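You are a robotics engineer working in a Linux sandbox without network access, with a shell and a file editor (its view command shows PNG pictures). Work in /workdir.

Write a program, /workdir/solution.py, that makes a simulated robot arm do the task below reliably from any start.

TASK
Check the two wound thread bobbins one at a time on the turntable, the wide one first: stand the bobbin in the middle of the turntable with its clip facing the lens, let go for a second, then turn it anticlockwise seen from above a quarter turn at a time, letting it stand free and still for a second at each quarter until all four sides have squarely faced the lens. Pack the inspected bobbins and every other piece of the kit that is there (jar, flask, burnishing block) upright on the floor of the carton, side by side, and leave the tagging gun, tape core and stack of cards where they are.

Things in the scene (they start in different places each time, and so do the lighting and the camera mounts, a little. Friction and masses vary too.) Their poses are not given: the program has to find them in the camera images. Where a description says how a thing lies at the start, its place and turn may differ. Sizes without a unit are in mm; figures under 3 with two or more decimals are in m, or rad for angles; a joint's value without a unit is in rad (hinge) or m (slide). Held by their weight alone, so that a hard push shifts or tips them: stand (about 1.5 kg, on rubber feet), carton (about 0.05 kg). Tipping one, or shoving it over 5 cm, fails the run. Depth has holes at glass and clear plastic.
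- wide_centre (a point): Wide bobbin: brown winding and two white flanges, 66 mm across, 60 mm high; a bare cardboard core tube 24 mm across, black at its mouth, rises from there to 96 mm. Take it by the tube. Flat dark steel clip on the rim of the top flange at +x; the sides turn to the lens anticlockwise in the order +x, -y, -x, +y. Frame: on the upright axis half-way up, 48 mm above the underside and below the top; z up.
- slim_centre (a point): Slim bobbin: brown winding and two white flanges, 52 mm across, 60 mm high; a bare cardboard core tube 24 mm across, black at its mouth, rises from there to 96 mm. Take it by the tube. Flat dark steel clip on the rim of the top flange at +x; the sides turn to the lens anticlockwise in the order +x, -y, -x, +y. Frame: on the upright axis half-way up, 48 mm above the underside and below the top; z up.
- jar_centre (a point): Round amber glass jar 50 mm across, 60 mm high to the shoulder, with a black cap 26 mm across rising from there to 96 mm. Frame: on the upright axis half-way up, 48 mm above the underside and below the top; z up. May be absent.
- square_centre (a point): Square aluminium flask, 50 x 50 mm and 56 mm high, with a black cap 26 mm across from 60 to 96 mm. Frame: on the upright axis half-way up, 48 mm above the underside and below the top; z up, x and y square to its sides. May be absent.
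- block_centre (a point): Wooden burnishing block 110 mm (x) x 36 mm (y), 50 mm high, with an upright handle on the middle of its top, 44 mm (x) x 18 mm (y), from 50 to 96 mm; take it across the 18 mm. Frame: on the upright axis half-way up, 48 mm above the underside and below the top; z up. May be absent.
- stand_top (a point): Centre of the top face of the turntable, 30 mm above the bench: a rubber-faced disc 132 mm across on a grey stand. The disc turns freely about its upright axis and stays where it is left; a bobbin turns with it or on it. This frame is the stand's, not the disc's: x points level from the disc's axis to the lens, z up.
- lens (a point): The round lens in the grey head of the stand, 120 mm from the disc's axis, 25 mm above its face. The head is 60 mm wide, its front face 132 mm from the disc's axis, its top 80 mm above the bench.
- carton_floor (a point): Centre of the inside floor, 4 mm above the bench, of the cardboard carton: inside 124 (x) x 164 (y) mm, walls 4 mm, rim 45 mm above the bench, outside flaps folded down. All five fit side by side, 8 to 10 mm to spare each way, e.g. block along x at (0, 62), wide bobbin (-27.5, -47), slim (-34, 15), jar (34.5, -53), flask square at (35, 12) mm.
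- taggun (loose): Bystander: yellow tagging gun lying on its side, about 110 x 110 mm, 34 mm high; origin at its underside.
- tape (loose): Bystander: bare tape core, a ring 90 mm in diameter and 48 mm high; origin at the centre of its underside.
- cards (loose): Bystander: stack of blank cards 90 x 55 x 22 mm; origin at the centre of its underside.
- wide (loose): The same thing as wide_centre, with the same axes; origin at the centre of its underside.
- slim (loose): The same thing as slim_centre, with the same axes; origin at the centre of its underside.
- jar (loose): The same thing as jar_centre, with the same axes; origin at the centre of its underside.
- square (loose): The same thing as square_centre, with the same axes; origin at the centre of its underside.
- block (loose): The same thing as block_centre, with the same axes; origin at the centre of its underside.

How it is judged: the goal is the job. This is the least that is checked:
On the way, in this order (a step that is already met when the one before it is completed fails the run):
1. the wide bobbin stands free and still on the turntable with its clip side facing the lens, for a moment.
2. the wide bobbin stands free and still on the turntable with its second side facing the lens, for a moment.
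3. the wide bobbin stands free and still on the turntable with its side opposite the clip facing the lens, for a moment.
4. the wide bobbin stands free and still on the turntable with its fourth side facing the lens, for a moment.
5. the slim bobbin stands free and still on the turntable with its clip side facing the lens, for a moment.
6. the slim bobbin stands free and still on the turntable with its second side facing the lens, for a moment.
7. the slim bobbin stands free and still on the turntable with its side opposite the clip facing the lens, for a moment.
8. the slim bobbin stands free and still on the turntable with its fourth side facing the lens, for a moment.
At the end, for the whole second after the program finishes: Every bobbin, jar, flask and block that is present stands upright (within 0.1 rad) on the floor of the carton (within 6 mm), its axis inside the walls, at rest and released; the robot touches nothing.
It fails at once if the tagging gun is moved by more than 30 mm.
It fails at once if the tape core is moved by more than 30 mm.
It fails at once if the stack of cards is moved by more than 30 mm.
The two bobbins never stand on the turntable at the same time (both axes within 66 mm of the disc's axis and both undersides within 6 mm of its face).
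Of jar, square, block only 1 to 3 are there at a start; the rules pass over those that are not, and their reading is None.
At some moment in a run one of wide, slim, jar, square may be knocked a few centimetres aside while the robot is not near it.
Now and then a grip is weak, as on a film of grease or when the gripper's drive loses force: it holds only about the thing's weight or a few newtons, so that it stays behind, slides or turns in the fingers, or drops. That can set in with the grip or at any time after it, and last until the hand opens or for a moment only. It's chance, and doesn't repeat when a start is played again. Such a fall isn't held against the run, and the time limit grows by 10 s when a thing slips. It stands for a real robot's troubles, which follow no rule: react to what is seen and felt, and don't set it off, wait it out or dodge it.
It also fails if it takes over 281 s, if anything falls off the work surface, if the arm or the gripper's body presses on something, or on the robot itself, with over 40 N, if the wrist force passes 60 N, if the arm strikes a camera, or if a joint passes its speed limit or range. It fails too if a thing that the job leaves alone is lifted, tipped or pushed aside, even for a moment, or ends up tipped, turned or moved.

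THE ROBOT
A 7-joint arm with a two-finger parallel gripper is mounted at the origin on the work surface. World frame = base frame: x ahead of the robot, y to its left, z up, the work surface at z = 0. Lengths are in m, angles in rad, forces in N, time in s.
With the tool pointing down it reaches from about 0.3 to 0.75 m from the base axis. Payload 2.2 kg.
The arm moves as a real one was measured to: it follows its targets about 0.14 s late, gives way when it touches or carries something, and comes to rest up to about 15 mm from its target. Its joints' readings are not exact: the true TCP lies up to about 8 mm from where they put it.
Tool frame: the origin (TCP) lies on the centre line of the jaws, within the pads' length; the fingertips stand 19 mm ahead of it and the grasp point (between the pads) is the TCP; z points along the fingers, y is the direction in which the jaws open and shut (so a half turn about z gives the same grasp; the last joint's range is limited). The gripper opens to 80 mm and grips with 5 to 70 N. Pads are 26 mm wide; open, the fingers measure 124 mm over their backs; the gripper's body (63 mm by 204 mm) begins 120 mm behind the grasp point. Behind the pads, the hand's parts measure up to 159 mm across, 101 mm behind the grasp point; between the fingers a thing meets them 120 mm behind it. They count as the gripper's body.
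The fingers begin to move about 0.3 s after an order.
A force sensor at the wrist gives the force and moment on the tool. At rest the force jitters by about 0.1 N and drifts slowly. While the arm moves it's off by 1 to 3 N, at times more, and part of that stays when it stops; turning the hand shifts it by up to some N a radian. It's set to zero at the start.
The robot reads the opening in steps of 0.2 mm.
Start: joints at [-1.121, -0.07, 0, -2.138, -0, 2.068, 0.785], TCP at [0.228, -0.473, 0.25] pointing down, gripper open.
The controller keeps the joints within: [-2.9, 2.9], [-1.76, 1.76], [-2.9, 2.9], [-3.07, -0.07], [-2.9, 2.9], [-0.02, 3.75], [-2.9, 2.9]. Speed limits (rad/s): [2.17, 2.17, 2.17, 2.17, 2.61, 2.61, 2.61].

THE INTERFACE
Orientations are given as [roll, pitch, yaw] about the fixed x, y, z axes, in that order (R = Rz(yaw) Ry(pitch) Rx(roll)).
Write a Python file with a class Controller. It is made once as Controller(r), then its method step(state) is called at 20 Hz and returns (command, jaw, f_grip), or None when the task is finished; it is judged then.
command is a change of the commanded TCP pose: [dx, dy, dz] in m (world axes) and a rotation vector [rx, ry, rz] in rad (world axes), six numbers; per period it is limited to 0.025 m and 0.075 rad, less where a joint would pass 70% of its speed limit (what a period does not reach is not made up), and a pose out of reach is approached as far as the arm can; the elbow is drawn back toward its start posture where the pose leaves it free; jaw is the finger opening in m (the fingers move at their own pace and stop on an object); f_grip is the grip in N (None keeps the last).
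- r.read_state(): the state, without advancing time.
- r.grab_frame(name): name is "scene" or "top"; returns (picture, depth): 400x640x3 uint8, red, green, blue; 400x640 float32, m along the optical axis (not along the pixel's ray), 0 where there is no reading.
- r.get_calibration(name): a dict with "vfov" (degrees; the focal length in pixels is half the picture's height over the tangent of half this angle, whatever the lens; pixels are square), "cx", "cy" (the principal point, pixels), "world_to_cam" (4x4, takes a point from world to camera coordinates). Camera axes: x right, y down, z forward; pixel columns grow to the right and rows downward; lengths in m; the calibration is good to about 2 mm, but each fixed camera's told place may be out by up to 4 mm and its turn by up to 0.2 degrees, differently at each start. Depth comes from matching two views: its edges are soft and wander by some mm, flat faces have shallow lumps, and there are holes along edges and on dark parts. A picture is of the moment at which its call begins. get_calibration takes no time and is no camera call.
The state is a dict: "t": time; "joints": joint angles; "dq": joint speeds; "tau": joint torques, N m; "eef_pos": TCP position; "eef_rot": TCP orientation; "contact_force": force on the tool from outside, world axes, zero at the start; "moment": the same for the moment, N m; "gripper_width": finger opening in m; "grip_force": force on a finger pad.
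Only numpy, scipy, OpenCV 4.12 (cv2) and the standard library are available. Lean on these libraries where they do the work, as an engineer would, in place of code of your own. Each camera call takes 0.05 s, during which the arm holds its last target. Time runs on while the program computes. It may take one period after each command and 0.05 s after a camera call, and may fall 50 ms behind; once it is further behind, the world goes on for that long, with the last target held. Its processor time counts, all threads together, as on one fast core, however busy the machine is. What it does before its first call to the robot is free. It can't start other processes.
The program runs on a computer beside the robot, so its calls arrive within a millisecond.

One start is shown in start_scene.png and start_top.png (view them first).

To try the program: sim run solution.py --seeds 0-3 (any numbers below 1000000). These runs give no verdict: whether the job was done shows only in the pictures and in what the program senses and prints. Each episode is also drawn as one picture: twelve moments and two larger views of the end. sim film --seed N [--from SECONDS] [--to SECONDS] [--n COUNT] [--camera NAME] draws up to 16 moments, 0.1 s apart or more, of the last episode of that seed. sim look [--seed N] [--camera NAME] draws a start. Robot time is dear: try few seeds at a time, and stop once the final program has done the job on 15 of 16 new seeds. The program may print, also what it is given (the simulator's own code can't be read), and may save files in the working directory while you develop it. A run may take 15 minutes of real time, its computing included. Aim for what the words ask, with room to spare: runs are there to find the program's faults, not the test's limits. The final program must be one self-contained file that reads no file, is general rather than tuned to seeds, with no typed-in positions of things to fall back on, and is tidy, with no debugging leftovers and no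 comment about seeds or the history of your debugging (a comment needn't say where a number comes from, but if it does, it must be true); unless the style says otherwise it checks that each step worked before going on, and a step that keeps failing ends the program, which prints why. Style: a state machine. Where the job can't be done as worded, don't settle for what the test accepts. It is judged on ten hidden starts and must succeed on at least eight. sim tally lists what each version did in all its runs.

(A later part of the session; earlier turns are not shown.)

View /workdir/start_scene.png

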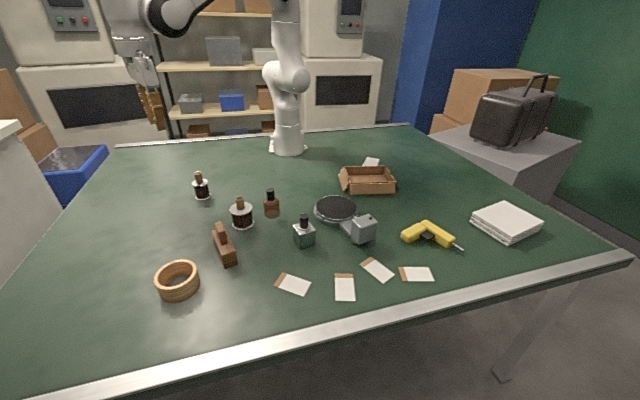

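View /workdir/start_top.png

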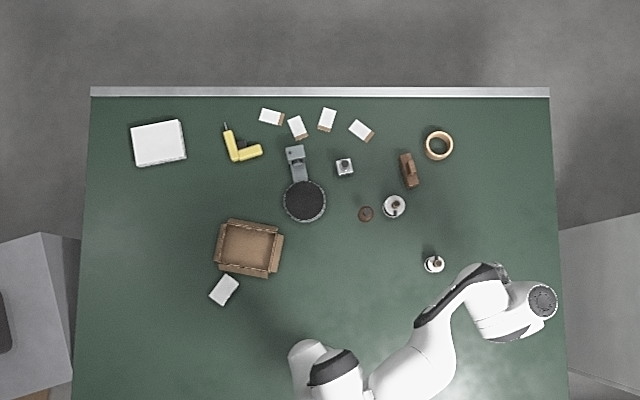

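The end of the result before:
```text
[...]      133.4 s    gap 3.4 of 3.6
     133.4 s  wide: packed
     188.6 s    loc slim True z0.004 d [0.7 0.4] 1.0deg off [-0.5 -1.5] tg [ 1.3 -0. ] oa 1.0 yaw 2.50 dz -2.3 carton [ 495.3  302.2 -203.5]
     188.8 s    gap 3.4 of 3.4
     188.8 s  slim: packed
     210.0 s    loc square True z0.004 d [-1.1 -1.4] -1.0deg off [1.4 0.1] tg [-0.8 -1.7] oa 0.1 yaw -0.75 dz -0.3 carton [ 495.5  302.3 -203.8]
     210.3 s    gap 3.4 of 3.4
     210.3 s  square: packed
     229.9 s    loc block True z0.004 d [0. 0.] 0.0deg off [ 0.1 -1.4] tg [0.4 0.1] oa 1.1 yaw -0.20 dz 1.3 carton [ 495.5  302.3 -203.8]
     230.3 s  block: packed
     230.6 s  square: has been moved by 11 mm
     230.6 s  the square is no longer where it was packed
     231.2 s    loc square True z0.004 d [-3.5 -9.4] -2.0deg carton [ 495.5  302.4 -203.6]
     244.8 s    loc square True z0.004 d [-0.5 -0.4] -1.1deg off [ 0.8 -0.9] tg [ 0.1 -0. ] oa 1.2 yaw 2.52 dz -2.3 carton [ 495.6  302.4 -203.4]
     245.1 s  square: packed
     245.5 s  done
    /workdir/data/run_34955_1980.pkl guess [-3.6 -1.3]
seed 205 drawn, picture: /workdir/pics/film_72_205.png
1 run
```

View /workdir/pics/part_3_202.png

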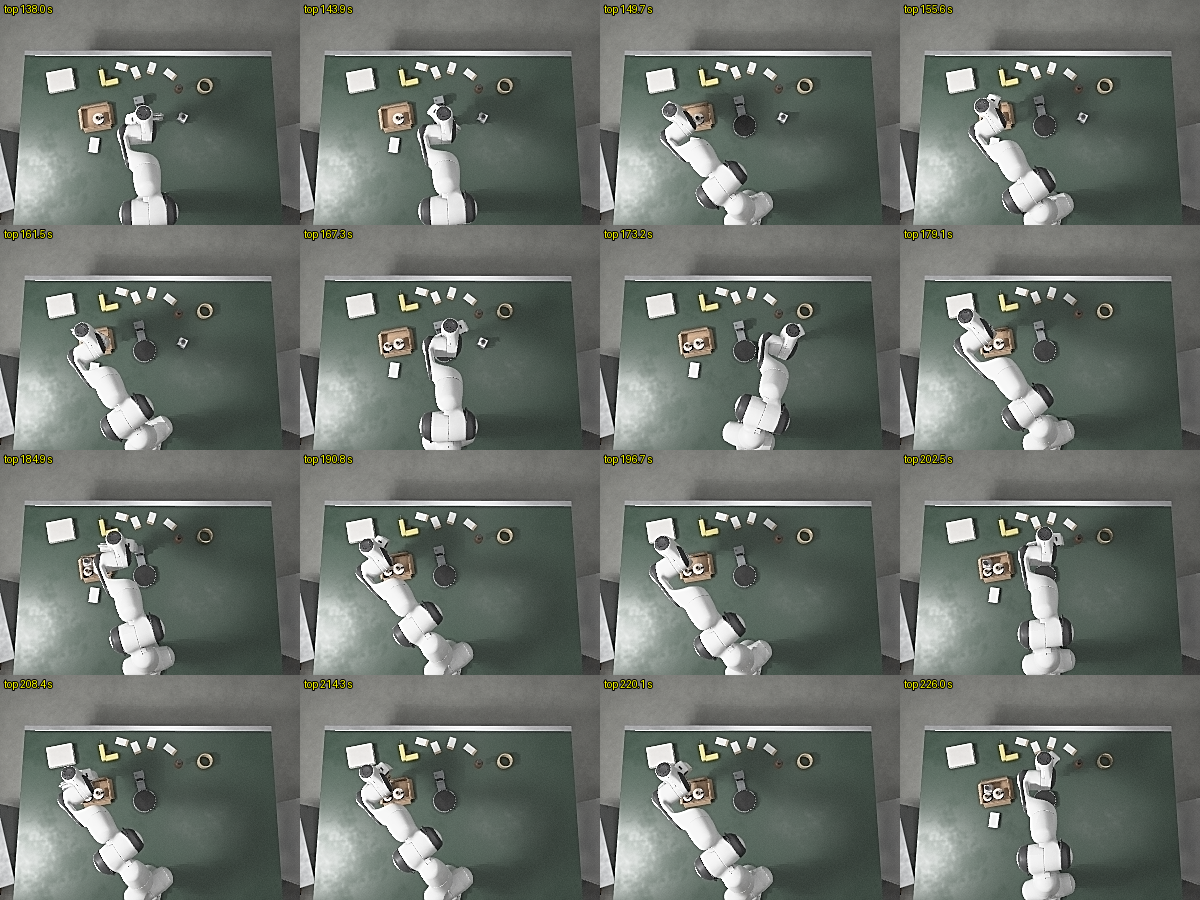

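```bash
cd /workdir && ls && cat p_task.py
```

```bash
cd /workdir && cat p_head.py p_vis.py
```

```bash
cd /workdir && cat p_arm.py an.py p_dbg.py t9.py; sim tally | tail -30
```

```text
a1.py
a2.py
an.py
b.txt
build.sh
c.txt
d34.py
data
dbg.py
ed.py
exp1.py
exp2.py
f1.txt
grab.py
ik.py
inj_drop.py
inj_e1.py
inj_e2.py
inj_top.py
j.txt
lay.py
list.txt
o1.png
o2.png
o_scene.png
o_scene0.png
o_scene4.png
o_top.png
o_top0.png
o_top4.png
p_arm.py
p_dbg.py
p_edge.py
p_head.py
p_inj.py
p_task.py
p_vis.py
pics
q0.txt
q1.txt
q2.txt
r1.txt
r2.txt
r3.txt
s.txt
solution.py
start_scene.png
start_top.png
surv.py
t1.py
t10.py
t11.py
t2.py
t3.py
t4.py
t5.py
t6.py
t7.py
t8.py
t9.py
v.py
v2.py
v3.py
vis.py
# ------------------------------------------------------------------ the job

FACING_TOLERANCE = 0.085        # rad, of a bobbin's side to the lens
CENTRE_TOLERANCE = 0.006        # of a bobbin to the disc's axis
STAND_TIME = 1.5                # s, for which each side is shown at least
WIDE_OPEN, AJAR = 0.066, 0.046  # jaw openings
GRIP_Z = 0.087                  # TCP above a piece's underside: fingertips 8 mm above the shoulder
CLEARANCE = 0.022               # of what is carried, above what it passes over
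ASIDE = -1.4                    # rad: at this bearing the arm hides little of the bench
MAX_FAILURES = 7                # of one step with one piece


class GiveUp(Exception):
    """The job can't be finished."""


@dataclass(eq=False)
class Piece:
    kind: str
    pose: np.ndarray            # x, y, yaw in the top camera's coordinates
    z: float = 0.0              # height of what it stands on
    sides_shown: int = 0
    packed: bool = False
    in_the_way: bool = False    # of a toppled piece, and to be put aside
    anchor: np.ndarray = None   # x, y of its axis in the arm's coordinates, if the arm put it there
    just_placed: bool = False   # and the camera hasn't seen it since

    @property
    def needs_inspection(self):
        return self.kind in BOBBINS and self.sides_shown < 4

    @property
    def solids(self):
        """Its body and its neck, each as a convex set of world points."""
        body, neck = outlines(self.kind)
        return [posed(points, self.pose, self.z) for points in (at(body, 0, SHOULDER), at(neck, SHOULDER, HEIGHT))]

    @property
    def circles(self):
        """Rows of (x, y, radius, height) that cover it."""
        body, neck = [(0, span(self.kind))], [(0, 0.013)]
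        if self.kind == "block":
            body, neck = [(x, 0.025) for x in (-0.037, 0, 0.037)], [(x, 0.012) for x in (-0.014, 0, 0.014)]
        return [(*(self.pose[:2] + x * unit(self.pose[2])), radius, self.z + height)
                for part, height in ((body, SHOULDER), (neck, HEIGHT)) for x, radius in part]


class Controller:
    """A state machine. Each state is a generator that runs the arm and returns the next state.

    survey -> look -> pick -> carry -> set_down -> look ...; look leads on to inspect for a bobbin
    on the turntable, to check_packing for a piece in the carton and to fetch_fallen -> stand_up
    for one that has toppled; a failing grip leads to put_back or recover; finish ends the job.
    """

    def __init__(self, r):
        self.robot = r
        self.arm = self.view = self.hand_eye = None
        self.stand = self.carton = None     # x, y, yaw in the top camera's coordinates
        self.background = None      # height of the scene without the kit, per pixel
        self.clutter = None         # circles that cover the bystanders
        self.pieces, self.slots = [], {}
        self.piece = None           # the one being worked on
        self.target = None          # where it is to stand: x, y, and the hand's yaw there
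        self.off_axis = 0.0         # of the held piece, along the pads' width
        self.fallen = None          # (x, y, heading, pitch) and height of a toppled piece
        self.z_error = 0.006        # the arm's height reading less the true one; a safe guess until felt
        self.z_felt = False
        self.free_since = 0.0       # time at which the last piece was let go
        self.fumbles = 0            # grasps in a row that have failed; every two switch the way of taking it
        self.failures = Counter()   # by reason
        self.shifts = Counter()     # times that each piece has been moved up in the carton
        self.machine = self.run()

    def step(self, state):
        self.arm = self.arm or Arm(state)
        self.arm.state = state
        return self.arm.command() if next(self.machine, "finished") is None else None

    def run(self):
        state = self.survey
        try:
            while state:
                try:
                    state = yield from state()
                except WeakGrip:
                    state = self.put_back
                except Dropped:
                    state = self.recover
        except GiveUp as reason:
            self.say(f"giving up: {reason}")

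    def say(self, text):
        print(f"{self.arm.state['t']:6.1f} s  {text}")

    def failed(self, why):
        """Count a failed step and return the count; a step that keeps failing ends the job."""
        why = f"{self.piece.kind}: {why}" if self.piece else why
        self.say(why)
        self.failures[why] += 1
        if self.failures[why] >= MAX_FAILURES:
            raise GiveUp(f"{why} ({MAX_FAILURES} times)")
        return self.failures[why]

    # ---- states

    def survey(self):
        """Find the stand, the carton and the kit, and plan the packing."""
        arm = self.arm
        yield from arm.move(arm.pose(0.52 * unit(ASIDE), yaw=ASIDE + np.mean(YAW_RANGE)))
        yield from arm.wait(0.15)
        view = self.view = self.capture("top", Overhead)
        self.stand, self.carton = view.find_stand(), view.find_carton()
        if self.stand is None or self.carton is None:
            self.failed("can't see the stand and the carton")
            return self.survey
        kit = view.find_kit(self.peaks())
        if not all(kind in kit for kind in BOBBINS):
            self.failed("can't see both bobbins")
            return self.survey
        self.pieces = [Piece(kind, view.find_piece(kind, kit[kind])) for kind in ORDER if kind in kit]
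        self.slots = plan_layout([piece.kind for piece in self.pieces])
        self.map_background()
        from_side = fit_fixture(self.capture("scene"), "stand", self.stand, shifts=(0.006, 0.002))
        self.hand_eye = HandEye(np.clip((from_side - self.stand)[:2] / 2, -0.007, 0.007))
        self.say(f"found {', '.join(self.slots)}")
        return self.next_piece()

    def look(self):
        """Find the piece with the arm out of the way, and decide what it needs."""
        piece = self.piece
        wanted = [column(piece.pose, span(piece.kind) + 0.035, 0, HEIGHT + piece.z)]
        if piece.kind not in BOBBINS or piece.sides_shown >= 3:
            wanted.append(self.carton_outline())
        yield from self.observe(wanted)
        if not self.locate():
            return self.search
        if piece.needs_inspection and piece.z == DISC_Z:
            return self.inspect
        if not piece.needs_inspection and piece.z == FLOOR_Z and piece.anchor is not None:
            return self.check_packing
        return self.pick if piece.z == FLOOR_Z or self.due() is piece else self.next_piece()

    def search(self):
        """The piece doesn't stand where it should: look wider, and watch it until it lies still."""
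        piece = self.piece
        self.failed("not found standing")
        piece.anchor = None
        for radius in (SEARCH_RADIUS, *[0.12] * 7):
            yield from self.observe([column(piece.pose, radius, 0, SHOULDER)])
            if self.locate(SEARCH_RADIUS + 0.1):
                return self.look
            others = [points for p in self.pieces if p is not piece for points in p.solids]
            self.fallen = self.view.find_fallen(piece.kind, piece.pose, self.background, others)
            if self.fallen is None:
                self.fumbles = 0
                break
            rolled = apart(piece.pose, self.fallen[0])
            piece.pose[:2] = self.fallen[0][:2]
            if rolled < 0.003 and self.visible(column(piece.pose, 0.065, 0, SHOULDER)):
                return self.fetch_fallen
        return self.search

    def inspect(self):
        """The bobbin stands free on the turntable: count its side if that faces the lens."""
        piece = self.piece
        off_centre, off_angle = apart(piece.pose, self.stand), self.turn_needed()
        if off_centre < CENTRE_TOLERANCE and abs(off_angle) < FACING_TOLERANCE:
            yield from self.arm.wait(self.free_since + STAND_TIME - self.robot.read_state()["t"])
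            piece.sides_shown += 1
            self.say(f"{piece.kind}: side {piece.sides_shown} shown, {np.degrees(off_angle):+.1f} deg "
                     f"and {1000 * off_centre:.1f} mm off")
        else:
            self.failed(f"side {piece.sides_shown + 1} is not yet squarely before the lens")
        return self.pick if piece.needs_inspection or self.due() is piece else self.next_piece()

    def pick(self):
        """Take hold of the piece, centring it first unless the arm knows exactly where it is."""
        arm, piece = self.arm, self.piece
        if piece.in_the_way:
            place, angles = self.free_place(piece.pose, span(piece.kind) + 0.08, reach=(0.39, 0.66)), [0.0, 0.8, -0.8]
        elif piece.needs_inspection:
            place, angle = self.stand[:2], self.turn_needed()
            angles = [angle] if piece.z == DISC_Z else [angle, angle - np.copysign(2 * np.pi, angle)]
        else:
            place, period = self.slot_for(piece), SYMMETRY.get(piece.kind)
            angles = (wrap(self.carton[2] - piece.pose[2], period) + period * np.arange(-2, 3) if period
                      else np.arange(-6, 7) * np.pi / 8)
        yaw, angle = self.plan_grasp(angles, place)
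        self.target = np.r_[place, yaw + angle]
        if piece.anchor is None:
            reached = yield from self.centre(yaw)
        else:
            reached = yield from self.approach(piece.anchor, piece.z + GRIP_Z, yaw, AJAR + 0.006)
        if not reached or not (yield from self.grasp(NECK[piece.kind])):
            return self.look
        self.off_axis = (piece.anchor - arm.position[:2]) @ unit(yaw)
        return self.carry

    def carry(self):
        """Lift the piece and bring it above its place, over clear bench where possible."""
        arm, piece = self.arm, self.piece
        piece.pose[2] += self.target[2] - arm.goal[3]
        hop = piece.z > 0 and apart(piece.pose, self.target) < 0.015
        if hop:
            bulge, height = np.zeros(2), piece.z + (0.012 if piece.z == DISC_Z else 0.025)
        else:
            bulge, height = self.route(piece.pose, self.target, span(piece.kind))
        z = height + GRIP_Z + self.z_error
        yield from arm.move(arm.pose(z=z), self.over_target(z), speed=0.25, bulge=bulge, need_grip=not hop)
        yield from arm.settle(tolerance=0.003)
        return self.set_down

    def set_down(self):
        """Lower the piece until it stands; if it lands on an edge instead, shift it and try again."""
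        arm, piece = self.arm, self.piece
        level = self.level_at(self.target)
        standing = level + GRIP_Z + self.z_error
        touched = yield from arm.lower(standing - 0.020, speed=0.035)
        short = arm.position[2] - standing
        if touched and level == FLOOR_Z and short > 0.030:
            if self.failed("caught on the way into the carton") % 3 == 0:
                piece.pose[:2] = self.target[:2]    # put it aside, to look again and take it anew
                self.target[:2] = self.free_place(self.target, span(piece.kind) + 0.04, reach=(0.39, 0.66))
                return self.carry
            self.target[:2] += self.way_off_edge(on_rim=short < 0.048)
            z = arm.position[2] + CLEARANCE
            yield from arm.move(arm.pose(z=z), self.over_target(z))
            yield from arm.settle()
            return self.set_down
        if not touched:
            self.failed("felt no touchdown")
        yield from arm.wait(0.15)
        piece.anchor = arm.position[:2] + self.off_axis * unit(arm.goal[3])
        piece.pose[:2], piece.z, piece.just_placed = self.hand_eye.to_camera(piece.anchor), level, True
        if not touched or level == 0 or (arm.weakened and level == DISC_Z):
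            piece.anchor = None
        piece.in_the_way = False
        yield from arm.open(AJAR)
        self.free_since = arm.state["t"]
        return self.look

    def check_packing(self):
        """The piece stands in the carton: accept it, unless it takes room that the others need."""
        yield
        piece, packed = self.piece, self.packed_places()
        waiting = {kind: slot for kind, slot in self.slots.items() if kind not in (*packed, piece.kind)}
        if waiting:
            slots, gap = spread({**packed, piece.kind: self.to_carton(piece.pose)}, waiting)
            _, possible = spread(packed, {piece.kind: self.slots[piece.kind], **waiting})
            if piece.kind in SYMMETRY:
                gap -= span(piece.kind) / 2 * abs(wrap(piece.pose[2] - self.carton[2], SYMMETRY[piece.kind]))
            self.say(f"  gap {gap*1e3:.1f} of {possible*1e3:.1f}")  #DBG
            if gap < min(possible - 0.0009, 0.004) and self.shifts[piece.kind] < 2:
                self.shifts[piece.kind] += 1
                self.say(f"{piece.kind}: moving it up to make room")
                return self.pick
            self.slots.update(slots)
        piece.packed = True
        self.say(f"{piece.kind}: packed")
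        return self.next_piece()

    def put_back(self):
        """The grip has weakened on the way: set the piece down at the nearest safe place."""
        arm, piece = self.arm, self.piece
        self.failed("the grip weakened")
        yield from arm.brake()
        here = self.hand_eye.to_camera(arm.goal)
        places = [piece.pose[:2].copy(), self.target[:2], self.free_place(here, span(piece.kind) + 0.02)]
        place = min(places, key=lambda xy: apart(xy, here))
        if place is not places[1]:
            piece.pose[2] += arm.goal[3] - self.target[2]
            self.target = np.r_[place, arm.goal[3]]
        yield from arm.move(self.over_target(arm.goal[2]), speed=0.2)
        return self.set_down

    def recover(self):
        """The piece has left the fingers: stop, open them and look for it."""
        arm, piece = self.arm, self.piece
        self.failed("slipped out of the fingers")
        piece.pose[:2], piece.anchor = self.hand_eye.to_camera(arm.position), None
        yield from arm.brake()
        yield from arm.open(AJAR)
        self.free_since = arm.state["t"]
        return self.look

    def fetch_fallen(self):
        """Take the toppled piece by its neck, from above, to a place with room to tilt the hand."""
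        arm, piece = self.arm, self.piece
        pose, z = self.fallen
        self.say(f"{piece.kind}: has toppled; standing it up")
        self.say(f"  fallen {pose.round(3)} {z:.3f}")  #DBG
        neck = laid(np.array([[0, 0, 0.083]]), pose, z)[0]
< truncated lines 358-457 >
...                         column(0.3 * xy, 0.10, 0.65, 0.70)]
            return not any(cv2.intersectConvexConvex(self.view.hull(part), hull)[0] > 0
                           for part in (hand, forearm) for hull in hulls)

        onward = next((p.pose for p in self.pieces if not p.packed and p.z != FLOOR_Z), arm.goal)
        places = [arm.goal[:2]] + [radius * unit(angle) for radius in (0.36, 0.44, 0.52, 0.60)
                                   for angle in np.arange(-1.5, 1.5, 0.07)]
        places.sort(key=lambda xy: apart(xy, arm.goal) + 0.7 * apart(xy, onward))
        xy = next(filter(clear, places), places[-1])
        unwind = 4 * min(apart(xy, arm.goal), 0.2)
        yaw = arm.goal[3] + np.clip(bearing(xy) + np.mean(YAW_RANGE) - arm.goal[3], -unwind, unwind)
        yield from arm.move(arm.pose(z=z, tilt=arm.goal[4]), arm.pose(xy, z, reachable_yaw(yaw, xy)))
        yield from arm.wait(0.15)
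        self.view = self.capture("top", Overhead)

    def peaks(self):
        """Things as tall as a piece, other than the stand's head."""
        head = self.stand[:2] + HEAD_X * unit(self.stand[2])
        return [p for p in self.view.peaks() if np.any(np.abs(turn(p[:2] - head, -self.stand[2])) > (0.032, 0.038))]

    def visible(self, points):
        return not self.view.robot[self.view.outline(points)].any()

    def measure(self, piece, peak):
        """The exact pose of the piece that stands at a peak."""
        if piece.z == FLOOR_Z and piece.kind in ("block", "jar") and apart(peak, piece.pose) < 0.016:
            return piece.pose.copy()    # brown on brown: the arm knows better where it put them
        neighbours = [s for p in self.pieces if p is not piece and apart(p.pose, peak) < 0.15 for s in p.solids]
        pose = self.view.find_piece(piece.kind, peak, piece.z, neighbours)
        return pose if apart(pose, peak) < 0.018 else np.r_[peak[:2], pose[2]]

    def track(self, radius=0.1):
        """Follow the carton and the other pieces if they have moved; returns the present piece's peak."""
        self.track_carton()
        pieces, peaks = self.pieces, self.peaks()
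        cost = np.full((len(pieces), len(peaks) + len(pieces)), np.sqrt(radius))
        for (i, piece), (j, peak) in product(enumerate(pieces), enumerate(peaks)):
            possible = self.view.could_stand(piece.kind, peak, self.level_at(peak))
            if piece is self.piece and self.may_lean(peak):
                possible = False
            cost[i, j] = np.sqrt(apart(piece.pose, peak)) if possible else 10.0
        matches = {pieces[i]: peaks[j] for i, j in zip(*optimize.linear_sum_assignment(cost)) if j < len(peaks)}
        for piece in pieces:
            if piece is not self.piece and self.visible(np.vstack(piece.solids)):
                self.follow(piece, matches.get(piece))
        return matches.get(self.piece)

    def may_lean(self, peak):
        """Whether there is reason to think that the piece, if it is at this peak, isn't quite upright."""
        over_the_edge = self.piece.z == DISC_Z and DISC_R - 0.006 < apart(peak, self.stand) < 0.15
        return over_the_edge or self.fumbles % 4 >= 2

    def track_carton(self):
        """Update the carton's pose, if it is in view; what is packed moves with it."""
        if not self.visible(posed(at(rectangle(*INSIDE + 0.02), RIM_Z), self.carton)):
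            return
        inside = [s for p in self.pieces if apart(p.pose, self.carton) < 0.16 for s in p.solids]
        old, self.carton = self.carton, self.view.follow_carton(self.carton, inside)
        if apart(old, self.carton) > 0.001:
            twist = self.carton[2] - old[2]
            for p in self.pieces:
                if p.packed:
                    p.pose = np.r_[self.carton[:2] + turn(p.pose[:2] - old[:2], twist), p.pose[2] + twist]

    def follow(self, piece, peak):
        """Update a piece that isn't being worked on; a packed one that was disturbed is packed again."""
        shift = np.inf
        if peak is not None:
            if not piece.packed and apart(peak, piece.pose) < 0.013:
                return
            piece.z = self.level_at(peak)
            pose = self.measure(piece, peak)
            shift = apart(pose, piece.pose)
            if shift > 0.002:
                piece.pose, piece.anchor = pose, None
                self.say(f"{piece.kind}: has been moved by {1000 * shift:.0f} mm")
        if piece.packed and shift > 0.008:
            self.failed(f"the {piece.kind} is no longer where it was packed")
            piece.packed, piece.anchor = False, None

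    def locate(self, radius=0.1):
        """Update the piece's pose from the last picture; returns whether it was found upright."""
        piece = self.piece
        peak = self.track(radius)
        if peak is None:
            return False
        expected, piece.z = piece.pose, self.level_at(peak)
        piece.pose = self.measure(piece, peak)
        if apart(piece.pose, expected) > (0.016 if piece.just_placed else 0.004):
            piece.anchor = None
        surprise = wrap(piece.pose[2] - expected[2])
        if piece.kind in BOBBINS and piece.anchor is not None and abs(surprise) < 0.2:
            piece.pose[2] -= surprise / 2   # the clip is three pixels wide: trust the hand's turn as much
        if piece.anchor is not None and piece.just_placed:
            if piece.kind in BOBBINS and not self.arm.weakened:
                self.hand_eye.learn(piece.pose, piece.anchor)
            if apart(self.hand_eye.to_arm(piece.pose), piece.anchor) > 0.003:
                piece.anchor = self.hand_eye.to_arm(piece.pose)
        piece.just_placed = False
        return True

    # ---- planning

    def to_carton(self, xy):
        return turn(xy[:2] - self.carton[:2], -self.carton[2])

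    def level_at(self, xy):
        """Height of what a piece at xy would stand on."""
        if np.all(np.abs(self.to_carton(xy)) < INSIDE):
            return FLOOR_Z
        return DISC_Z if apart(xy, self.stand) < DISC_R else 0.0

    def carton_outline(self):
        return posed(at(rectangle(*INSIDE + 0.025), 0, HEIGHT), self.carton)

    def packed_places(self):
        """Where the other pieces that are in the carton stand, in its frame."""
        return {p.kind: self.to_carton(p.pose) for p in self.pieces if p.z == FLOOR_Z and p is not self.piece}

    def slot_for(self, piece):
        """Where to put the piece in the carton, given those that are there already."""
        packed = self.packed_places()
        self.slots.update(spread(packed, {kind: slot for kind, slot in self.slots.items() if kind not in packed})[0])
        slot = self.slots[piece.kind]
        if not any(self.level_at(xy) == FLOOR_Z for xy in self.hand_eye.places):
            room = INSIDE - HALF.get(piece.kind, RADIUS.get(piece.kind)) - 0.007
            slot = np.clip(slot, -room, room)   # the arm's error here is still unknown
        return self.carton[:2] + turn(slot, self.carton[2])

    def way_off_edge(self, on_rim):
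        """A small step for the held piece away from the nearest walls, or the nearest neighbours."""
        packed = self.packed_places()

        def room(step):
            places = np.array([*packed.values(), self.to_carton(self.target[:2] + step)])
            g = gaps([*packed, self.piece.kind], places, len(packed))
            is_wall = np.arange(len(g)) < 4
            return -np.exp(-(g - 0.004 * (is_wall == on_rim)) / 0.002).sum()

        return max(circle(0.002, 16), key=room)

    def turn_needed(self):
        """Angle by which the bobbin has to turn for its next side to face the lens."""
        return wrap(self.stand[2] + self.piece.sides_shown * QUARTER - self.piece.pose[2])

    def over_target(self, z):
        """The arm's pose that puts the held piece's axis over the target."""
        yaw = self.target[2]
        return self.arm.pose(self.hand_eye.to_arm(self.target) - self.off_axis * unit(yaw), z, yaw)

    def travel_z(self):
        """Height at which the empty hand clears everything."""
        return max(piece.z for piece in self.pieces) + HEIGHT + FINGERTIP + 0.016 + self.z_error

    def obstacles(self, above=0.0):
        """Rows of (x, y, radius, height) that cover all that is higher than `above` but the present piece."""
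        rows = [(*self.stand[:2], 0.069, DISC_Z), *self.clutter]
        rows += [(*(self.stand[:2] + turn((HEAD_X, y), self.stand[2])), 0.028, HEAD_Z) for y in (-0.013, 0.013)]
        rows += [(*(self.carton[:2] + turn(corner, self.carton[2])), 0.055, RIM_Z)
                 for corner in rectangle(0.030, 0.050)]
        rows = np.array(rows + [row for p in self.pieces if p is not self.piece for row in p.circles])
        return rows[rows[:, 3] > above]

    def free_place(self, near, room, reach=(0.33, 0.70)):
        """The nearest place on the bench with so much room round it, or else the roomiest."""
        things = self.obstacles()
        places = np.array([radius * unit(angle) for radius in np.arange(*reach, 0.02)
                           for angle in np.arange(-1.15, 1.15, 0.04)])
        free = (cdist(places, things[:, :2]) - things[:, 2]).min(axis=1)
        return places[np.argmin(np.linalg.norm(places - near[:2], axis=1) + 20 * np.maximum(room - free, 0))]

    def route(self, start, end, radius):
        """The bulge of a path that passes over as little as it can, and the height that clears that."""
        things = self.obstacles()
        u = np.linspace(0, 1, 30)[:, None]
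        chord, routes = end[:2] - start[:2], []
        for share in np.arange(-0.4, 0.41, 0.05):
            bulge = share * turn(chord, QUARTER)
            path = start[:2] + u * chord + 4 * u * (1 - u) * bulge
            under = cdist(path, things[:, :2]) < things[:, 2] + radius + 0.014
            steps = np.linalg.norm(np.diff(path, axis=0), axis=1)
            reach = np.linalg.norm(path, axis=1)
            out_of_reach = max(min(0.39, reach[0], reach[-1]) - reach.min(), reach.max() - 0.72, 0)
            height = things[under.any(axis=0), 3].max(initial=0.0)
            cost = steps @ (1 + 3 * under.any(axis=1)[1:]) + 2 * height + 100 * out_of_reach
            routes.append((cost, bulge, height + CLEARANCE))
        return min(routes, key=lambda route: route[0])[1:]

    def plan_grasp(self, angles, place):
        """The hand's yaw for taking the piece, and which of the angles to turn it by on its way."""
        piece, things = self.piece, self.obstacles(above=0.07)
        yaws = piece.pose[2] + np.pi * np.arange(-3, 4) if piece.kind == "block" else np.arange(-3.2, 4.6, 0.15)
        plans = []
        for yaw in yaws[reachable_yaw(yaws, piece.pose) == yaws]:
            room, first = finger_room(piece.pose, yaw, AJAR + 0.006, things), yaw
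            if piece.anchor is None:
                first = self.pinch_yaw(yaw)
                room = min(room, finger_room(piece.pose, first, WIDE_OPEN, things))
            for angle in angles:
                if reachable_yaw(yaw + angle, place) == yaw + angle:
                    turning = abs(first - self.arm.goal[3]) + abs(angle)
                    score = room + finger_room(place, yaw + angle, AJAR, things) - 0.001 * turning
                    plans.append((score, yaw, angle))
        return max(plans)[1:]

    def pinch_yaw(self, yaw):
        """The hand's yaw for the centring pinch, at right angles to the grasp."""
        options = [y for y in (yaw - QUARTER, yaw + QUARTER) if reachable_yaw(y, self.piece.pose) == y]
        return min(options, key=lambda y: abs(y - self.arm.goal[3]))

    # ---- handling

    def approach(self, xy, z, yaw, opening, slack=0.008):
        """Bring the open fingers down round the piece's neck; returns whether they got within slack of z."""
        arm = self.arm
        arm.jaw, above = opening, max(self.travel_z(), z + 0.04)
        yield from arm.move(arm.pose(z=max(above, arm.goal[2])), arm.pose(xy, above, yaw))
        yield from arm.settle(tolerance=0.005)
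        if (yield from arm.lower(z + self.z_error, speed=0.07, limit=5.0)):
            if arm.position[2] - z - self.z_error > slack:
                self.fumbled("a finger came down on something")
                return False
            yield from arm.move(arm.pose(z=arm.position[2] + 0.005))
        yield from arm.settle(tolerance=0.0015, timeout=0.4)
        return True

    def centre(self, yaw):
        """Let the piece hang for a moment in a pinch at right angles to the grasp, which puts it on the
        tool axis that way; then turn the open hand to the grasp. Returns whether that worked."""
        arm, piece = self.arm, self.piece
        neck = neck_length(piece.kind)
        opening = min(neck + WIDE_OPEN - NECK["wide"], 0.08)
        xy, z = self.hand_eye.to_arm(piece.pose), piece.z + GRIP_Z
        if not ((yield from self.approach(xy, z, self.pinch_yaw(yaw), opening)) and (yield from self.grasp(neck))):
            return False
        gripped_at = arm.position[2]
        yield from arm.move(arm.pose(z=gripped_at + 0.011))
        yield from arm.wait(0.25)
        yield from arm.lower(gripped_at - 0.006, speed=0.03, limit=3.0)
        piece.anchor = arm.position[:2].copy()
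        opening = neck + 0.024
        yield from arm.open(opening)
        if arm.weakened:
            self.failed("the grip weakened")
            piece.anchor = None
            return False
        if not self.z_felt and piece.kind == "wide":
            yield from self.feel_flange()
        things = self.obstacles(above=0.07)
        if any(finger_room(piece.pose, y, opening, things) < 0.005 for y in np.linspace(arm.goal[3], yaw, 9)):
            return (yield from self.approach(piece.anchor, z, yaw, AJAR))
        yield from arm.move(arm.pose(z=z + self.z_error), arm.pose(piece.anchor, z + self.z_error, yaw))
        yield from arm.settle(tolerance=0.0015, timeout=0.4)
        return True

    def feel_flange(self):
        """Touch the bobbin's top flange with the fingertips, to learn the arm's error in height."""
        arm, touching = self.arm, self.piece.z + SHOULDER + FINGERTIP
        yield from arm.wait(0.2)
        if (yield from arm.lower(touching - 0.012, speed=0.02, limit=2.5)):
            self.z_error, self.z_felt = arm.position[2] - touching, True
        self.say(f"  z_error {self.z_error*1e3:.1f}")  #DBG

    def grasp(self, neck, force=GRIP):
        """Close on the piece; returns whether its neck is between the pads."""
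        width = yield from self.arm.close(force)
        if not neck - 0.012 < width < neck + 0.004:
            self.fumbled("the fingers did not close on its neck")
            self.say(f"  width {width:.4f}")  #DBG
            yield from self.arm.open(min(0.08, max(AJAR + 0.01, width + 0.02)))
            return False
        self.arm.holding, self.fumbles = width, 0
        return True

    def fumbled(self, why):
        self.failed(why)
        self.piece.anchor = None
        self.fumbles += 1
```

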